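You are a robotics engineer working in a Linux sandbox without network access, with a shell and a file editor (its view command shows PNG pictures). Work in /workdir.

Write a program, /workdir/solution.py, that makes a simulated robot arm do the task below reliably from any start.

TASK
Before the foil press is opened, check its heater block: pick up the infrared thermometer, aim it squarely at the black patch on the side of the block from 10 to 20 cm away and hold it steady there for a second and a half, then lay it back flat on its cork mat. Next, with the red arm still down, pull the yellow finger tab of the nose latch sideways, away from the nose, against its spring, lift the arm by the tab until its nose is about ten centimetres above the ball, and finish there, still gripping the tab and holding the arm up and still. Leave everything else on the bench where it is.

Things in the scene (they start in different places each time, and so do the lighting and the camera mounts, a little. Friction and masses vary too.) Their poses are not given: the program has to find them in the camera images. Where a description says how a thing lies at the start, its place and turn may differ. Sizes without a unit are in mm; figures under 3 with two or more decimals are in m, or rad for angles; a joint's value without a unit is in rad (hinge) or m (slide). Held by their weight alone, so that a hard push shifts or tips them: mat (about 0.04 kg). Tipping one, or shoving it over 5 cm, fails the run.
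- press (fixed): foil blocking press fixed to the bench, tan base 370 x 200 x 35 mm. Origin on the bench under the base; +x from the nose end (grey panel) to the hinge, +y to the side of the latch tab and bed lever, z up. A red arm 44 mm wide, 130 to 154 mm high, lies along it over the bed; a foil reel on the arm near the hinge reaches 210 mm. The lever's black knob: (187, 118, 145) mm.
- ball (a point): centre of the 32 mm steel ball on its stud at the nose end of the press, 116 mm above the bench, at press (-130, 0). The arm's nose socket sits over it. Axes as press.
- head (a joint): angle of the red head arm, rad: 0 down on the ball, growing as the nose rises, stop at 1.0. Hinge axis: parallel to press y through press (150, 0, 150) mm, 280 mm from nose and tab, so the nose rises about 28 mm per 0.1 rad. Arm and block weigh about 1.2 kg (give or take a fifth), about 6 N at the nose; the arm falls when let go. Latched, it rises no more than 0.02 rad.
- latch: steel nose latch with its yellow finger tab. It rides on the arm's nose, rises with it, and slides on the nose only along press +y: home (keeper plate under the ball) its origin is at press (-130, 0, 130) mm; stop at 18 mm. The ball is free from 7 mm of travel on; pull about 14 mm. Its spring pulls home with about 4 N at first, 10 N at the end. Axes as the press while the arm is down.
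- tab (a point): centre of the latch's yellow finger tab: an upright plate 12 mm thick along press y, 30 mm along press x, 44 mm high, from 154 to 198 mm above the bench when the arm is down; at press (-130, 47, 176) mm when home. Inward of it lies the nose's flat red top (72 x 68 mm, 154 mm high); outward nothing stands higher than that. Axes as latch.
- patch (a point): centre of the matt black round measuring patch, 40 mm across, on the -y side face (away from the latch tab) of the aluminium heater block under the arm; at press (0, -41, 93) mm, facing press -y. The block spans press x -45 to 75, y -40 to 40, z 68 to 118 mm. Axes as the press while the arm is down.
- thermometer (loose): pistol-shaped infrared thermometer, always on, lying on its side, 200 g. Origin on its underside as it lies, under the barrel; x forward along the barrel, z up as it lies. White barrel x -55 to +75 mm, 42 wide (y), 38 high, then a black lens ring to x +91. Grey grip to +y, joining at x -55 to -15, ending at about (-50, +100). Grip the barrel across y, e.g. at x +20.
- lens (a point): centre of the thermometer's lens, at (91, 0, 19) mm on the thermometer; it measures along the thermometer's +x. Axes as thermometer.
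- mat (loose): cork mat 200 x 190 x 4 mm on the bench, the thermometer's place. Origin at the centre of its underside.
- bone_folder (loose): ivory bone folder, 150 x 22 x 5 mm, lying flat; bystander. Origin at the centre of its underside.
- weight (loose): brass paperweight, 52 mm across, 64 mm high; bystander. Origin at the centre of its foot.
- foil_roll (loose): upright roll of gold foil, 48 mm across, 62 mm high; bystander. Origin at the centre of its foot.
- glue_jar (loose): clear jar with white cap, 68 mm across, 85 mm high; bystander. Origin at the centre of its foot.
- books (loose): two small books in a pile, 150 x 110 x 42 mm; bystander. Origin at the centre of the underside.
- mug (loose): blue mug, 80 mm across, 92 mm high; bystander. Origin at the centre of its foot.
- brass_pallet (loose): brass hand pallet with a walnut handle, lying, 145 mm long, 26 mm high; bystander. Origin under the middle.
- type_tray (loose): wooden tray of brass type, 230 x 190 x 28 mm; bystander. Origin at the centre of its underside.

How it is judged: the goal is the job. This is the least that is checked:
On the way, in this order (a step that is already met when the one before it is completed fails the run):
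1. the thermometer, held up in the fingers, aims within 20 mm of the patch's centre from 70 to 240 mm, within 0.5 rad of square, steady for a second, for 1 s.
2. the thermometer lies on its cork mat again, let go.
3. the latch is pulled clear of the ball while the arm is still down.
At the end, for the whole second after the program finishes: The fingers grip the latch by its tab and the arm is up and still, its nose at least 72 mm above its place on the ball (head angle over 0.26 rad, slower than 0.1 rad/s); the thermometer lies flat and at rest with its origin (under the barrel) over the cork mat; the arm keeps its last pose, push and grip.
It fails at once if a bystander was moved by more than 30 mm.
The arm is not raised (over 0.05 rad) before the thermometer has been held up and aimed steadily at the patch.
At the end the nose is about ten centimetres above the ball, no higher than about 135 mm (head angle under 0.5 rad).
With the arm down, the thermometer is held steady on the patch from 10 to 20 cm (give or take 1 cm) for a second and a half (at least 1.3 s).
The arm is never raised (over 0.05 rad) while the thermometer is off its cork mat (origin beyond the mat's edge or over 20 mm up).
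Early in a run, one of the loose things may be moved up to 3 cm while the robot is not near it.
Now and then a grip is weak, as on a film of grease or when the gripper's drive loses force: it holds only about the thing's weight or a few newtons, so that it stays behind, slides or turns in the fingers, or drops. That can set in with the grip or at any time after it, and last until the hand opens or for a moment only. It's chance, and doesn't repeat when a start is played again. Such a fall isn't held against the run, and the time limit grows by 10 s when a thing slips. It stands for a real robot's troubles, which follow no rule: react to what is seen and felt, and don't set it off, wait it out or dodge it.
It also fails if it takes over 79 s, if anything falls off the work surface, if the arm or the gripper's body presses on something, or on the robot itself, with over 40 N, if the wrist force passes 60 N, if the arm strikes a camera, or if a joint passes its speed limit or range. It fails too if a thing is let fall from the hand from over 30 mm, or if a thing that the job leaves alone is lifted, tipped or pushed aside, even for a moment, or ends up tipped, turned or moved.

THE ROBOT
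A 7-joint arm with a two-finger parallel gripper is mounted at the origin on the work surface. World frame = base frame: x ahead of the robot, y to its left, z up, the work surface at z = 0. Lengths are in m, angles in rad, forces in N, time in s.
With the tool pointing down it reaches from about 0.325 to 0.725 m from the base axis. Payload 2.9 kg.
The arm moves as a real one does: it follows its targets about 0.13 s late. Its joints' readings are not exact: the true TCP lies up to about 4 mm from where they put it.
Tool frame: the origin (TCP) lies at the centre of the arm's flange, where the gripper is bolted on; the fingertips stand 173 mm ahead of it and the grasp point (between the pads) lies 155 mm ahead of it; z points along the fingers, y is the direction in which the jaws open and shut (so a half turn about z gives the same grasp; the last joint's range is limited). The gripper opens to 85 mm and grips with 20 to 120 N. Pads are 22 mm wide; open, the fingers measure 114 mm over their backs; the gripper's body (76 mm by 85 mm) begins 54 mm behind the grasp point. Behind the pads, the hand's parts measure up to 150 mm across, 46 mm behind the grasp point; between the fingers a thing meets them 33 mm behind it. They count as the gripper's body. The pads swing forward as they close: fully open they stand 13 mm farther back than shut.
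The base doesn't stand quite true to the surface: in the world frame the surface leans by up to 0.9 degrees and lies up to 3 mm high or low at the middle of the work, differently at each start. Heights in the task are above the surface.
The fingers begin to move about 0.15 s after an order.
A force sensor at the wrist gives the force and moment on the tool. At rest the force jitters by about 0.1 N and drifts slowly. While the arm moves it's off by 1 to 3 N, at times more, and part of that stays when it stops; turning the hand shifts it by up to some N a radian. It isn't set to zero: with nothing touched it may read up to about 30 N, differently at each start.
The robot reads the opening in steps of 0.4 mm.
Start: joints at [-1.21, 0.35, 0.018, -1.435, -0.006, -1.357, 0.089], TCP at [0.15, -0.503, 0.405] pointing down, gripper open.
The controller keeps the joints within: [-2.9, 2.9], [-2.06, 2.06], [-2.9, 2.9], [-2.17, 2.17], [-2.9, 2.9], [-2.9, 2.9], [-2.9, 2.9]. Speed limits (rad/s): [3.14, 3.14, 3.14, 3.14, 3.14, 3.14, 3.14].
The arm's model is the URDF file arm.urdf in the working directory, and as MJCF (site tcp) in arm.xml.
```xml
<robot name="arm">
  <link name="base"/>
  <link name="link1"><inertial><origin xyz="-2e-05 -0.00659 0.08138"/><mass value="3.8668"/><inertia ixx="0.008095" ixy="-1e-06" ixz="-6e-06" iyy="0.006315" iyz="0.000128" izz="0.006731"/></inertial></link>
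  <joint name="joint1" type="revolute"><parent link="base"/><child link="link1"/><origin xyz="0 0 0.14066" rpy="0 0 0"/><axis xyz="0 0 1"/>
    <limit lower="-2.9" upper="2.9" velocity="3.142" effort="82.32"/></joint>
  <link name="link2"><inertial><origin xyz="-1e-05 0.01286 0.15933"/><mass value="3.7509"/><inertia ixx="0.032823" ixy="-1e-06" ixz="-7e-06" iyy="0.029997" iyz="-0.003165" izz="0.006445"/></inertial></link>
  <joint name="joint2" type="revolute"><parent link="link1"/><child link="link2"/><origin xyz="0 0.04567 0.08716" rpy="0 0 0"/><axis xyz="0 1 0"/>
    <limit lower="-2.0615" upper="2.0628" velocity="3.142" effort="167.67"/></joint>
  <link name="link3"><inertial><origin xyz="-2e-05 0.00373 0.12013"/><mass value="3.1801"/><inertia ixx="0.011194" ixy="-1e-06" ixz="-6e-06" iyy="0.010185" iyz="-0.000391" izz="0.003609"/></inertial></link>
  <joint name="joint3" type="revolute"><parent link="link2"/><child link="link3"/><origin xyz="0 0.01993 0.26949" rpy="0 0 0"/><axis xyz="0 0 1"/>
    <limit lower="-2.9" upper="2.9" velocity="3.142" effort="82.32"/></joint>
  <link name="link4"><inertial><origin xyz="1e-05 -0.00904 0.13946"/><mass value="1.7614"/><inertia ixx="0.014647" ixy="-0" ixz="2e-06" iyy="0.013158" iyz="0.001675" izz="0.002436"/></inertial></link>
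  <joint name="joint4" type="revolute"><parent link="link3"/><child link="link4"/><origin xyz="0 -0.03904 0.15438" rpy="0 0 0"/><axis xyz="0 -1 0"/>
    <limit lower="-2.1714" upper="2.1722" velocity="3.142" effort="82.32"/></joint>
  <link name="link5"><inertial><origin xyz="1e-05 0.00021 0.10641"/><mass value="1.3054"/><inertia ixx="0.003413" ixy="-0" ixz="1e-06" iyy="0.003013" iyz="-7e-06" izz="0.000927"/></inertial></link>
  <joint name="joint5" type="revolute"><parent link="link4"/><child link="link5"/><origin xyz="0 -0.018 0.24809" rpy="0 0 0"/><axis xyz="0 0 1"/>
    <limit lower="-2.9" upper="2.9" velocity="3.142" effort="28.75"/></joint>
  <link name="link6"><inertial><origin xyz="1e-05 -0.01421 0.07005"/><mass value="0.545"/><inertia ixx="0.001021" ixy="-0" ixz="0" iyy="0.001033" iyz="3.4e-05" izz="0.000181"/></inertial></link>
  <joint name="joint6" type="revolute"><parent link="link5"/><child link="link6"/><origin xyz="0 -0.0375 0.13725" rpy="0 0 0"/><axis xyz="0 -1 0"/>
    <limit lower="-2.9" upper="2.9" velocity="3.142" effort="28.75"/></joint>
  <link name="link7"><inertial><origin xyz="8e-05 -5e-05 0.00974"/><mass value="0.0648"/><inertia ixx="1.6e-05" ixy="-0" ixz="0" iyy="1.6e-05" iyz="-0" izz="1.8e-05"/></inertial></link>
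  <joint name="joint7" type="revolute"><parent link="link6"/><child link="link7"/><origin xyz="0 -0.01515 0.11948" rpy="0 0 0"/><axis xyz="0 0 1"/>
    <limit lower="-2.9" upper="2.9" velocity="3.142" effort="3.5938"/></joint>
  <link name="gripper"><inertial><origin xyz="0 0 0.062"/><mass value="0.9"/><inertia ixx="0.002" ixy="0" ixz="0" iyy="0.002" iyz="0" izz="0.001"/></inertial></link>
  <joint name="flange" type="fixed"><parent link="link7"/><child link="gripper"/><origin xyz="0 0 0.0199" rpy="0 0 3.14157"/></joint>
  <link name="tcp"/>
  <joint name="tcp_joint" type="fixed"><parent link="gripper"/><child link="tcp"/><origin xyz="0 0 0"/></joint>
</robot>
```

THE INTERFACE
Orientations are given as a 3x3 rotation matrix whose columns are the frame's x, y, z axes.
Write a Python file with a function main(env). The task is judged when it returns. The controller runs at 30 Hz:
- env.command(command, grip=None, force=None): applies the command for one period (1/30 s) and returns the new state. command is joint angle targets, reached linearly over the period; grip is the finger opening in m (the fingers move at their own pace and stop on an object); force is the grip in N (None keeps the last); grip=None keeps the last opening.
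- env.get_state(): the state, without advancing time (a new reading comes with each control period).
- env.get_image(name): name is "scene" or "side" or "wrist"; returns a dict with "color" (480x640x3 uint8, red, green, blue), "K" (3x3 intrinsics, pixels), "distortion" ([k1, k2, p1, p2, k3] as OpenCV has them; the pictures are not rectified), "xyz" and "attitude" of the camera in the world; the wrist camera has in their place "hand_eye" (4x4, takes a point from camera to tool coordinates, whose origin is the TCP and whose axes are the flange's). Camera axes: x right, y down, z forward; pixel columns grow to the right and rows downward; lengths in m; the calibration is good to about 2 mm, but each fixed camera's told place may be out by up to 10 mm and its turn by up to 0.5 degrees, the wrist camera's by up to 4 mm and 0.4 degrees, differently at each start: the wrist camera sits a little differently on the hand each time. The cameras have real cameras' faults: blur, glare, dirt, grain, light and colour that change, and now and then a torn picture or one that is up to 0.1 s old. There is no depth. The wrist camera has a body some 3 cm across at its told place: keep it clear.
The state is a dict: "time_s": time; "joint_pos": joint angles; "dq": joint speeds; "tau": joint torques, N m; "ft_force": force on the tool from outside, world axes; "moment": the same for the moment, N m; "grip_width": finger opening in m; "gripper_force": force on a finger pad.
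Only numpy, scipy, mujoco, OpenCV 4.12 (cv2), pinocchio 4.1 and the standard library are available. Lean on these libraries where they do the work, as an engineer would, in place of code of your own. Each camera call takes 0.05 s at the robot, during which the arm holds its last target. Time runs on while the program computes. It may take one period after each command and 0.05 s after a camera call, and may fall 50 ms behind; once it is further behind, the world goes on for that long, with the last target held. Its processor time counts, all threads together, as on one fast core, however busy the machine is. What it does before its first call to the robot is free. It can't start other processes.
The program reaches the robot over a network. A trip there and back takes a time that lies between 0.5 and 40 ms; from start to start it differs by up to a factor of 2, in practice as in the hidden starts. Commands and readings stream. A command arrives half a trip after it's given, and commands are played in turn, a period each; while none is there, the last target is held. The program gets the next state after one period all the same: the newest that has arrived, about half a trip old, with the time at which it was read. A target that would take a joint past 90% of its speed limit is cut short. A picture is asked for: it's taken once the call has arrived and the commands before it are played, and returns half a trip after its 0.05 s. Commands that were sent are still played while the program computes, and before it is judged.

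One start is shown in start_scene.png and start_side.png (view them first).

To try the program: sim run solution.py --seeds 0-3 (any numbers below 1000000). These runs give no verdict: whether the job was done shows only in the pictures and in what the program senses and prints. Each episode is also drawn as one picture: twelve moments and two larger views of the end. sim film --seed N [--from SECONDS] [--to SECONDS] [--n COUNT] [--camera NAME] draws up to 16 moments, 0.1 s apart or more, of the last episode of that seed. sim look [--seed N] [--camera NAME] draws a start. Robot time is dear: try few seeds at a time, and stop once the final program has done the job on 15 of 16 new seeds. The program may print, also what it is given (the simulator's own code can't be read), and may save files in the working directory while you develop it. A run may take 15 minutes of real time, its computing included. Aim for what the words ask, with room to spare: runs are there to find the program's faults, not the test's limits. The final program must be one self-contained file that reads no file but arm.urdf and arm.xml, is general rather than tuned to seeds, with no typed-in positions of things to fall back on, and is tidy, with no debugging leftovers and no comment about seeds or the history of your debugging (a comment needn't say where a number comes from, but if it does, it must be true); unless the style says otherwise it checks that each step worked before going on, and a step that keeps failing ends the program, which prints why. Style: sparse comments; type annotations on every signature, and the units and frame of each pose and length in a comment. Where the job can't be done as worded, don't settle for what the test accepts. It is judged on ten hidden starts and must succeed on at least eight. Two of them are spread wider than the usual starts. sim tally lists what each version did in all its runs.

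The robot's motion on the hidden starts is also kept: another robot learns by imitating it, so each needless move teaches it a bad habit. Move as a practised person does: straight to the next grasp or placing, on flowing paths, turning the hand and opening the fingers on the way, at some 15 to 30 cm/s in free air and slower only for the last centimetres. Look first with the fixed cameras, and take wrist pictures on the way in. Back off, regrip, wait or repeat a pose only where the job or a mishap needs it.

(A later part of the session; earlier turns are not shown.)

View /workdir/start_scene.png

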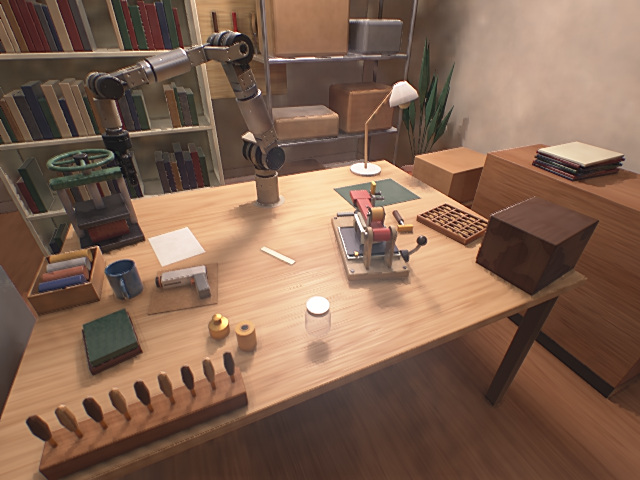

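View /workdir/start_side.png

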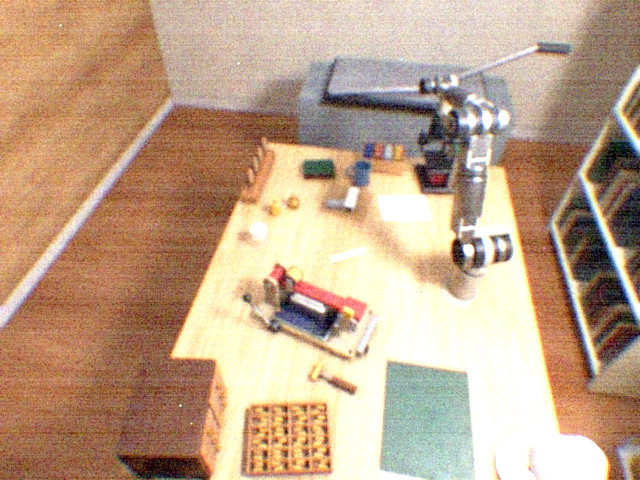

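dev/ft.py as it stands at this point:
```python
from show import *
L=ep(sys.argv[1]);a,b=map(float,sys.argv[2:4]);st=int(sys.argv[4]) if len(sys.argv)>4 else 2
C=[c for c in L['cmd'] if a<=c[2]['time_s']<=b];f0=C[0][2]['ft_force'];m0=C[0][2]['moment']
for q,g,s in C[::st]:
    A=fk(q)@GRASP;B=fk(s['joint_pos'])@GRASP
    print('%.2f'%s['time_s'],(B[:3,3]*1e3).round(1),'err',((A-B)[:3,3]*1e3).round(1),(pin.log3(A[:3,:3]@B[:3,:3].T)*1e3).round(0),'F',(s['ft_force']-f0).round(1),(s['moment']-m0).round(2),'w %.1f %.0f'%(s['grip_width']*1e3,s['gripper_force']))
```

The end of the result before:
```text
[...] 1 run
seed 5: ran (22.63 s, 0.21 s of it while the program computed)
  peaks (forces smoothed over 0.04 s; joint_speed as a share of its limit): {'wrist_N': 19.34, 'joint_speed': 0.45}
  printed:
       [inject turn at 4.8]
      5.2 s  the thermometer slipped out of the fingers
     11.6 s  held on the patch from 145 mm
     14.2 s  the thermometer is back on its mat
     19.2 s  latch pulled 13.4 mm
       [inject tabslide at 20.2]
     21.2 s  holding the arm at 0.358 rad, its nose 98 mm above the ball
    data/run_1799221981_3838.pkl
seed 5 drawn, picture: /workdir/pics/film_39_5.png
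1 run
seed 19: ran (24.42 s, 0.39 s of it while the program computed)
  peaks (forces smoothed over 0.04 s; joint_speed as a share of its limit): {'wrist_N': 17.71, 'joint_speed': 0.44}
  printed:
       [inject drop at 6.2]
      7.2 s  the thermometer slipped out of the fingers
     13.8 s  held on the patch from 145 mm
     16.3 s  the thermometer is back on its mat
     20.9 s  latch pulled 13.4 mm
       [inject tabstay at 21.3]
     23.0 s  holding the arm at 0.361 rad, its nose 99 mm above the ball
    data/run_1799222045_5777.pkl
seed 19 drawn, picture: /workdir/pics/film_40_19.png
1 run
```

```bash
cd /workdir; export OMP_NUM_THREADS=1 OPENBLAS_NUM_THREADS=1; sim film --seed 2 --from 20.2 --to 26.8 --n 16 --camera wrist; sim film --seed 19 --from 6 --to 12 --n 16 --camera scene; cd dev; python summ.py 2 5 19; python ft.py 2 20.4 22 2;python ft.py 19 20.9 22 2; python ft.py 5 20.1 20.7 1; python show.py 5 8 24 | sed -n 9,22p
```

```text
picture: /workdir/pics/part_0_2.png
picture: /workdir/pics/part_1_19.png
== 2 survey 1.00 0.59 0.67 | therm 0.79 0.80 0.84 0.83 0.83 0.82 | anchor 0.81 0.73 0.57 | press 0.57 0.61 0.64 | head 0.62 0.64 0.68 0.63 0.62
   seat -0.135/0.16 -0.140/0.10 0.000/0.85 0.000/0.85 0.000/0.85 0.000/0.85 0.000/0.85 0.000/0.83
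   aim range 142 spot [-5.6  0.8] angle 0.003 still 2.05s | barrel [16.1  0.3 23.5] | tab [0.1 1.3 2.3] yaw 0.001 | end latch 14.8 vmax 0.28
== 5 survey 0.86 0.44 0.60 | therm 0.75 0.86 0.94 0.94 0.86 0.73 | anchor 0.74 0.63 0.38 | press 0.47 0.56 0.59 | head 0.63 0.57 0.57
   seat 0.000/0.92 0.000/0.93 0.000/0.88 0.000/0.88 0.000/0.88 0.000/0.88 0.000/0.86
   aim range 143 spot [-2.8 -1.3] angle 0.004 still 2.02s | barrel [15.9  0.2 23. ] | tab [-0.7  1.1  3. ] yaw 0.002 | end latch 15.5 vmax 0.28
== 19 survey 0.97 0.47 0.72 | therm 0.76 0.71 0.56 0.47 0.48 0.67 | anchor 0.71 0.73 0.44 | press 0.51 0.55 0.57 | head 0.57 0.57 0.58
   seat 0.000/0.92 0.000/0.89 0.000/0.84 0.000/0.84 0.000/0.84 0.000/0.84 0.000/0.77
   aim range 145 spot [-3.3  1.4] angle 0.004 still 7.50s | barrel [16.4  0.3 23.4] | tab [0.3 1.  4.2] yaw 0.000 | end latch 17.4 vmax 0.27
20.41 [463.1 156.  215.2] err [ 7.2  9.1 18. ] [24. 39. 12.] F [0. 0. 0.] [0. 0. 0.] w 11.5 61
20.48 [465.1 155.7 223.1] err [ 7.6  8.7 17.7] [24. 38. 12.] F [-0.4  0.6  0.9] [0.   0.12 0.03] w 11.5 61
20.54 [467.4 155.2 230.9] err [ 7.9  8.4 17.1] [23. 37. 12.] F [-1.3  0.5  0.5] [-0.01  0.22  0.06] w 11.5 61
20.61 [469.8 154.7 238.6] err [ 8.   8.1 16.2] [22. 35. 12.] F [-1.6  1.2  1.8] [0.01 0.33 0.09] w 11.5 61
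20.68 [472.3 154.  245.8] err [ 7.9  7.8 15. ] [21. 31. 11.] F [-2.1  1.   2.2] [0.01 0.43 0.11] w 11.5 61
20.74 [474.8 153.3 252.6] err [ 7.7  7.7 13.5] [20. 27. 11.] F [-2.3  0.9  3.1] [0.02 0.52 0.13] w 11.5 61
20.81 [479.1 150.4 257.8] err [ 5.3 10.  12.6] [28. 27. 13.] F [ 7.9 -1.2 -4.4] [-0.82 -0.29 -0.06] w 17.4 4
20.88 [482.6 148.  262.2] err [ 3.5 12.2 11.5] [28. 23. 17.] F [ 8.9 -0.3 -4.8] [-0.66 -0.62 -0.11] w 19.8 3
20.94 [484.6 147.6 266.1] err [ 2.5 12.7  9.6] [26. 15. 17.] F [ 8.8  0.2 -4.9] [-0.68 -0.64 -0.08] w 20.2 3
21.01 [486.2 147.6 269. ] err [ 1.4 13.   7.4] [24.  6. 17.] F [ 9.7  0.3 -4.1] [-0.84 -0.64 -0.03] w 20.2 3
21.07 [488.7 153.1 271.2] err [-1.1  7.5  5.2] [ 9.  6. 17.] F [14.3  5.8  0.9] [ 0.22 -1.   -0.49] w 18.6 0
21.14 [487.7 159.3 272.9] err [-0.1  1.3  3.5] [1. 1. 6.] F [12.3  6.  -0.2] [ 0.28 -0.92 -0.51] w 9.1 0
21.21 [486.6 163.3 274.3] err [ 1.  -2.7  2.2] [-1.  0. -2.] F [11.9  9.3  0.5] [ 0.47 -0.89 -0.57] w 0.4 0
21.27 [487.2 161.6 275.1] err [ 0.4 -0.9  1.3] [-1.  0.  0.] F [12.5  7.4  0.2] [ 0.32 -0.92 -0.52] w 0.0 0
21.34 [487.9 159.8 275.5] err [-0.2  0.8  0.9] [-1.  0.  3.] F [12.8  6.5  0.2] [ 0.28 -0.93 -0.52] w 0.0 0
21.41 [488.3 158.7 275.8] err [-0.6  1.9  0.6] [-1.  0.  5.] F [13.   6.1  0. ] [ 0.27 -0.94 -0.51] w 0.0 0
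21.48 [488.4 158.3 276. ] err [-0.8  2.3  0.4] [-1.  0.  6.] F [12.9  6.1  0.2] [ 0.25 -0.94 -0.51] w 0.0 0
21.54 [488.2 158.9 276.2] err [-0.6  1.7  0.3] [-1. -0.  5.] F [12.9  6.5  0.1] [ 0.28 -0.94 -0.51] w 0.0 0
21.61 [488.  159.7 276.2] err [-0.4  0.9  0.2] [-1. -0.  3.] F [12.7  6.3  0. ] [ 0.28 -0.94 -0.51] w 0.0 0
21.68 [487.6 160.7 276.3] err [-0.  -0.1  0.2] [-1. -0.  1.] F [12.8  6.1  0.4] [ 0.27 -0.94 -0.51] w 5.9 0
21.74 [487.2 162.  276.3] err [ 0.4 -1.4  0.1] [-1. -0. -2.] F [12.8  6.3  0.4] [ 0.28 -0.93 -0.51] w 15.8 0
21.81 [486.7 163.5 276.4] err [ 0.9 -2.9  0.1] [-1. -0. -5.] F [13.  6. -0.] [ 0.27 -0.94 -0.51] w 25.7 0
21.88 [486.4 164.4 276.4] err [ 1.2 -3.8  0.1] [-1. -0. -7.] F [12.9  6.5  0.4] [ 0.32 -0.92 -0.52] w 35.6 0
21.94 [486.7 163.7 276.4] err [ 1.  -3.1  0. ] [-1. -0. -6.] F [13.1  5.6  0.3] [ 0.26 -0.93 -0.5 ] w 45.5 0
20.98 [441.6 120.1 175.9] err [ 1.1 12.1  0.6] [11. -3.  3.] F [0. 0. 0.] [0. 0. 0.] w 11.5 62
21.04 [441.6 120.2 175.9] err [ 1.3 11.8  2.2] [12.  2.  3.] F [ 0.2 -0.2 -2. ] [ 0.06 -0.11  0.  ] w 11.5 62
21.11 [441.6 120.1 176.1] err [ 1.6 11.8  5. ] [14.  9.  3.] F [ 1.8  0.  -9.7] [ 0.36 -0.61  0.01] w 11.5 61
21.18 [441.6 120.1 176.6] err [ 2.1 11.7  8.6] [17. 17.  2.] F [  4.3  -0.4 -17.7] [ 0.45 -1.49 -0.07] w 11.5 60
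21.24 [441.9 120.2 179.7] err [ 2.4 11.5 10.9] [18. 25.  1.] F [  3.7  -0.  -17. ] [ 0.48 -1.46 -0.08] w 11.5 60
21.31 [442.4 120.  183.9] err [ 2.9 11.5 12.8] [19. 31.  2.] F [  3.1  -0.1 -16.8] [ 0.6  -1.43 -0.06] w 11.5 60
21.38 [443.1 119.3 189.2] err [ 3.5 12.  14.3] [20. 36.  3.] F [  2.1  -0.2 -16.8] [ 0.67 -1.3   0.  ] w 11.5 60
21.44 [444.1 118.8 195.4] err [ 4.1 12.4 15.6] [20. 41.  3.] F [  1.1   0.  -16.7] [ 0.69 -1.24  0.03] w 11.5 60
21.51 [444.7 117.8 201.7] err [ 5.3 13.3 16.9] [24. 41.  3.] F [  3.1   1.  -19.5] [-0.52 -0.66  0.04] w 13.9 4
21.57 [446.  117.4 208.7] err [ 6.1 13.8 17.8] [25. 42.  3.] F [  2.2   0.4 -19.1] [-0.58 -0.58  0.07] w 13.9 4
21.64 [447.8 117.3 216.3] err [ 6.7 13.9 18.1] [26. 43.  4.] F [  2.2   0.5 -18.5] [-0.57 -0.48  0.11] w 13.9 4
21.71 [449.9 117.5 224.1] err [ 7.2 13.8 17.9] [26. 42.  4.] F [  1.1   0.8 -18.6] [-0.56 -0.39  0.15] w 13.9 4
21.77 [452.2 117.6 231.9] err [ 7.6 13.6 17.4] [26. 41.  4.] F [ -0.3   0.2 -18.7] [-0.56 -0.3   0.18] w 13.9 5
21.84 [454.7 117.7 239.4] err [ 7.7 13.4 16.6] [26. 38.  4.] F [ -0.9   0.3 -17.7] [-0.57 -0.21  0.21] w 13.9 5
21.91 [457.3 117.7 246.7] err [ 7.7 13.1 15.4] [26. 34.  4.] F [ -1.4  -0.1 -16.8] [-0.56 -0.13  0.25] w 13.9 5
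21.98 [460.  118.3 253.4] err [ 7.3 12.3 14. ] [21. 30.  3.] F [ -1.8  -0.1 -15.7] [ 0.49 -0.22  0.25] w 11.5 63
20.12 [450.2 342.4 244.9] err [ 6.8  4.1 15.6] [19. 37.  4.] F [0. 0. 0.] [0. 0. 0.] w 11.5 60
20.15 [451.5 342.2 248.5] err [ 6.8  3.9 15. ] [19. 35.  4.] F [ 0.   0.3 -0.2] [0.01 0.04 0.01] w 11.5 60
20.18 [452.8 341.9 252. ] err [ 6.7  3.8 14.3] [18. 33.  4.] F [ 0.2  0.3 -0. ] [0.02 0.07 0.04] w 11.5 60
20.22 [454.1 341.7 255.3] err [ 6.6  3.8 13.5] [18. 31.  4.] F [0.1 0.6 0.2] [0.03 0.09 0.07] w 11.5 60
20.25 [455.3 341.4 258.4] err [ 6.4  3.7 12.7] [17. 28.  3.] F [0.2 1.  0.6] [0.05 0.12 0.08] w 11.5 60
20.28 [456.5 341.2 261.3] err [ 6.1  3.6 11.8] [17. 25.  3.] F [-0.2  0.9  0.1] [0.06 0.13 0.1 ] w 11.5 60
20.32 [457.7 341.  264. ] err [ 5.8  3.6 10.9] [16. 22.  3.] F [0.1 1.1 0.7] [0.09 0.14 0.11] w 11.5 60
20.35 [458.6 340.6 266.5] err [5.6 3.7 9.9] [16. 18.  6.] F [ 0.9  1.3 -0.9] [-0.35  0.53  0.17] w 12.3 16
20.38 [459.3 339.9 268.2] err [5.5 4.2 9.3] [18. 13.  6.] F [ 1.3  1.  -2. ] [-0.64  0.68  0.32] w 12.7 7
20.42 [459.9 339.5 269.6] err [5.3 4.4 8.8] [18.  7.  6.] F [ 0.6  1.2 -2.9] [-0.61  0.72  0.31] w 12.7 7
20.45 [460.6 339.5 271.1] err [4.8 4.4 7.9] [16.  3.  3.] F [ 0.2 -0.5 -1.8] [0.   0.44 0.16] w 11.5 42
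20.48 [461.5 339.8 272.7] err [4.1 4.  6.5] [12. -1.  2.] F [ 0.5  1.4 -0.4] [0.09 0.49 0.15] w 11.5 65
20.52 [462.1 339.7 274. ] err [3.4 4.1 5.2] [11. -5.  2.] F [ 0.3  1.7 -0.3] [0.11 0.6  0.15] w 11.5 65
20.55 [462.5 339.5 274.8] err [3.  4.3 4.4] [ 9. -9.  2.] F [-0.5  1.4 -0.1] [0.09 0.7  0.16] w 11.5 65
20.58 [462.7 339.4 275.3] err [2.8 4.4 3.8] [  9. -11.   2.] F [-0.3  1.3 -0.3] [0.09 0.66 0.16] w 11.5 65
20.62 [462.9 339.4 275.6] err [2.7 4.5 3.5] [  9. -12.   2.] F [ 0.2  0.6 -0.9] [0.   0.54 0.19] w 11.5 65
20.65 [463.  339.5 275.8] err [2.6 4.4 3.3] [  9. -12.   2.] F [ 0.6  0.4 -1.2] [0.01 0.47 0.18] w 11.5 65
20.68 [463.  339.5 275.9] err [2.5 4.4 3.2] [  9. -12.   2.] F [ 0.7  0.6 -1.3] [0.02 0.42 0.18] w 11.5 65
 4.64 seat 0.000         wrist 0.92 T [16.5  0.  22.9] [-0.    -0.    -3.142] P [557.  264.3  -1.4] [ 0.006 -0.005 -0.17 ] tab [435.8 331.7 174.3]
 5.96 sight_thermometer_below wrist 0.94 T [484.7 -77.1  -0.8] [-0.019  0.009  1.493] P [557.  264.3  -1.5] [ 0.005 -0.005 -0.17 ] tab [435.8 331.7 174.1]
 6.05 sight_thermometer  wrist 0.94 T [484.9 -76.9  -0.7] [-0.011  0.004  1.491] P [556.8 264.1  -2. ] [ 0.004 -0.005 -0.17 ] tab [435.8 331.8 173.7]
 6.67 sight_thermometer  wrist 0.86 T [485. -77.  -1.] [-0.004  0.004  1.491] P [556.7 264.1  -2.2] [ 0.004 -0.004 -0.17 ] tab [435.8 331.8 173.5]
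 8.71 seat 0.000         wrist 0.93 T [16.  -0.  22.2] [ 0.    -0.    -3.142] P [556.7 264.1  -2.2] [ 0.004 -0.004 -0.17 ] tab [435.8 331.8 173.5]
10.30 seat 0.000         wrist 0.88 T [16.   0.  22.2] [-0.    -0.    -3.142] P [556.7 264.1  -2.2] [ 0.004 -0.004 -0.17 ] tab [435.8 331.8 173.5]
10.75 seat 0.000         wrist 0.88 T [16.   0.  22.2] [ 0.    -0.    -3.142] P [556.7 264.1  -2.2] [ 0.004 -0.004 -0.17 ] tab [435.8 331.8 173.5]
11.21 seat 0.000         wrist 0.88 T [16.  -0.  22.2] [-0.    -0.    -3.142] P [556.7 264.1  -2.2] [ 0.004 -0.004 -0.17 ] tab [435.8 331.8 173.5]
11.59 seat 0.000         wrist 0.88 T [16.   0.  22.2] [ 0.    -0.    -3.142] P [556.7 264.1  -2.2] [ 0.004 -0.004 -0.17 ] tab [435.8 331.8 173.5]
12.88 seat 0.000         wrist 0.86 T [16.   0.  22.2] [ 0.    -0.    -3.142] P [556.7 264.1  -2.2] [ 0.004 -0.004 -0.17 ] tab [435.8 331.8 173.5]
14.17 sight_thermometer  wrist 0.73 T [ 438.  -192.2   -0.7] [ 0.01  -0.016  0.998] P [556.9 264.   -2.3] [ 0.003 -0.005 -0.17 ] tab [435.7 331.8 173.2]
16.66 sight_press        wrist 0.47 T [ 438.  -192.1   -0.8] [ 0.011 -0.013  0.998] P [553.7 265.6  -1.6] [ 0.013 -0.003 -0.166] tab [432.6 331.3 174.8]
17.11 sight_press        wrist 0.56 T [ 438.  -192.1   -0.7] [ 0.01  -0.015  0.998] P [553.1 262.7  -2. ] [ 0.004 -0.002 -0.17 ] tab [432.5 330.2 174. ]
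17.93 sight_press        wrist 0.59 T [ 437.9 -192.1   -0.7] [ 0.01  -0.014  0.998] P [553.2 262.8  -0.9] [ 0.007  0.001 -0.171] tab [433.1 330.  175.6]
```

View /workdir/pics/part_0_2.png

View /workdir/pics/part_1_19.png

```bash
cd /workdir/dev; export OMP_NUM_THREADS=1 OPENBLAS_NUM_THREADS=1; python show.py 19 8 20 | sed -n 9,20p
```

View /tmp/a.png

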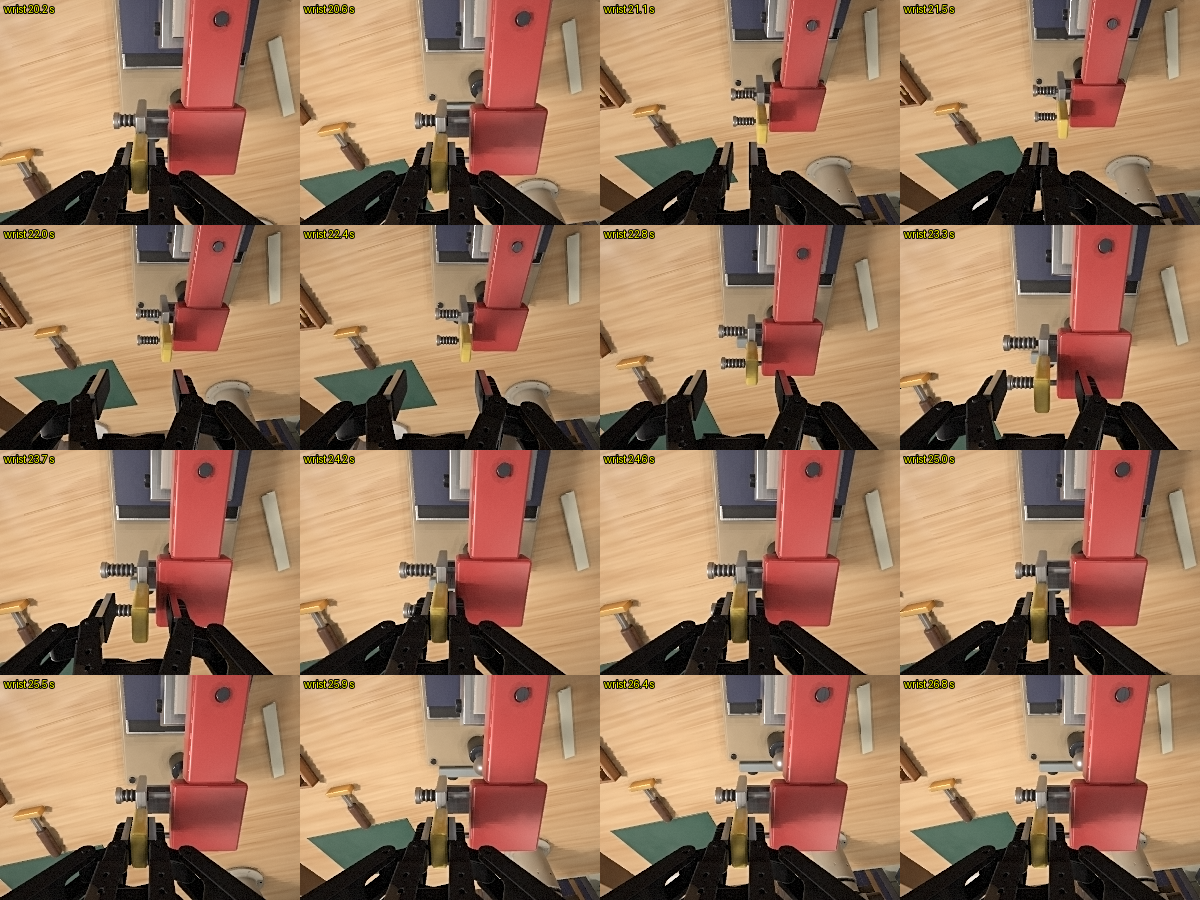

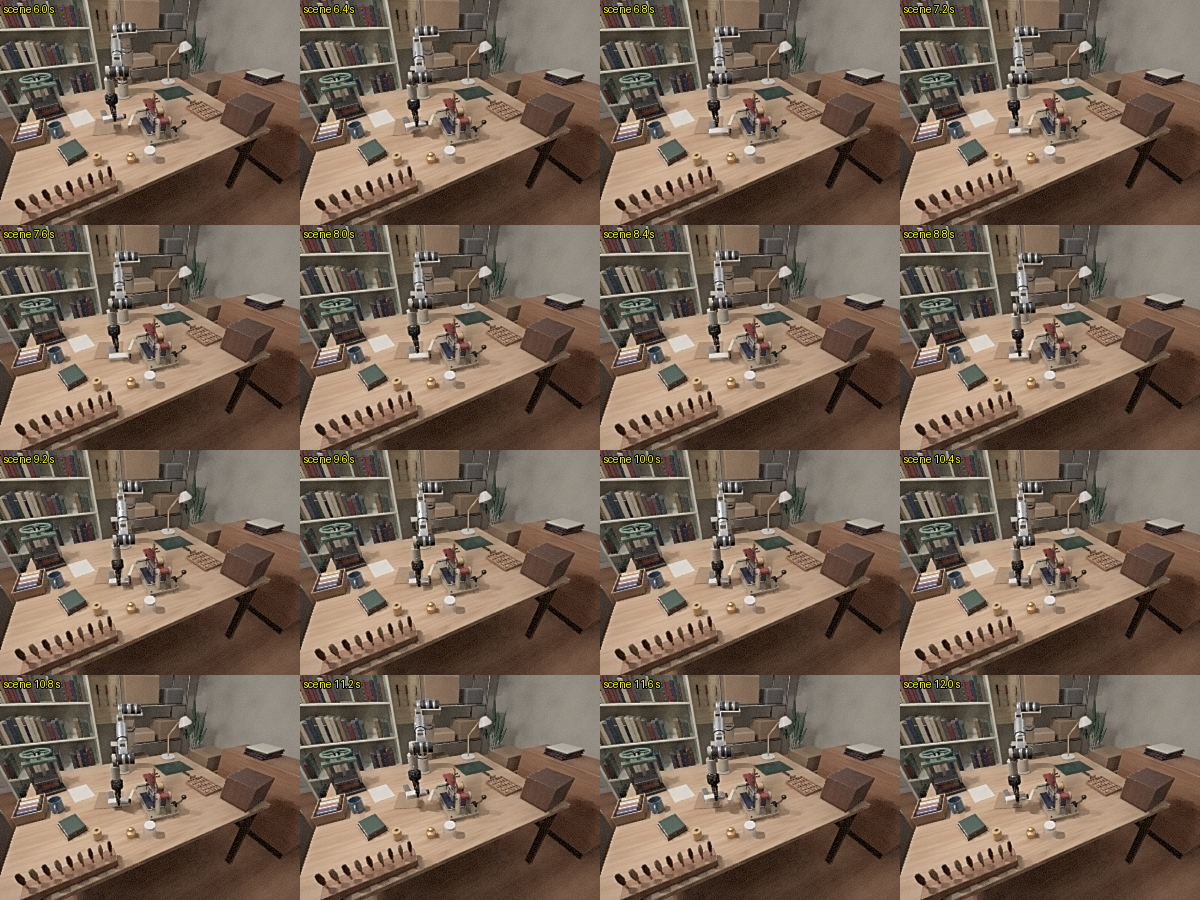

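```text
 5.08 seat 0.000         wrist 0.92 T [-16.2   0.   23.3] [ 0.  0. -0.] P [568.9  45.8  -0.6] [ 0.007 -0.007 -0.1  ] tab [443.1 104.5 174.9]
 7.96 sight_thermometer_below wrist 0.56 T [ 536.2 -211.     0.1] [-0.018  0.08   1.253] P [568.6  45.9  -0.7] [ 0.007 -0.005 -0.1  ] tab [443.1 104.5 175. ]
 8.11 sight_thermometer  wrist 0.47 T [ 538.4 -211.4   -0.8] [-0.004  0.004  1.255] P [568.5  45.8  -1. ] [ 0.006 -0.004 -0.1  ] tab [443.1 104.5 174.8]
 8.62 sight_thermometer  wrist 0.48 T [ 537.4 -214.5   -3.5] [0.006 0.008 1.253] P [568.4  45.8  -1. ] [ 0.006 -0.003 -0.1  ] tab [443.1 104.5 174.9]
10.87 seat 0.000         wrist 0.89 T [-16.    0.   24.5] [-0.  0.  0.] P [568.4  45.8  -1. ] [ 0.006 -0.003 -0.1  ] tab [443.1 104.5 174.9]
12.56 seat 0.000         wrist 0.84 T [-16.    0.   24.5] [-0.  0.  0.] P [568.4  45.8  -1. ] [ 0.006 -0.003 -0.1  ] tab [443.1 104.5 174.9]
13.01 seat 0.000         wrist 0.84 T [-16.    0.   24.5] [ 0.  0. -0.] P [568.4  45.8  -1. ] [ 0.006 -0.003 -0.1  ] tab [443.1 104.5 174.9]
13.46 seat 0.000         wrist 0.84 T [-16.    0.   24.5] [-0.  0. -0.] P [568.4  45.8  -1. ] [ 0.006 -0.003 -0.1  ] tab [443.1 104.5 174.9]
13.85 seat 0.000         wrist 0.84 T [-16.    0.   24.5] [-0.  0. -0.] P [568.4  45.8  -1. ] [ 0.006 -0.003 -0.1  ] tab [443.1 104.5 174.9]
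15.00 seat 0.000         wrist 0.77 T [-16.   -0.   24.5] [-0.  0. -0.] P [568.4  45.8  -1. ] [ 0.006 -0.003 -0.1  ] tab [443.1 104.5 174.9]
16.26 sight_thermometer  wrist 0.67 T [ 421.7 -270.9    0.7] [ 0.007 -0.     0.786] P [568.4  45.8  -1. ] [ 0.006 -0.003 -0.1  ] tab [443.1 104.5 174.9]
18.27 sight_press        wrist 0.51 T [ 421.6 -270.9    0.7] [0.008 0.    0.786] P [567.4  49.   -2.8] [ 0.01  -0.004 -0.092] tab [441.3 106.  173.2]
```

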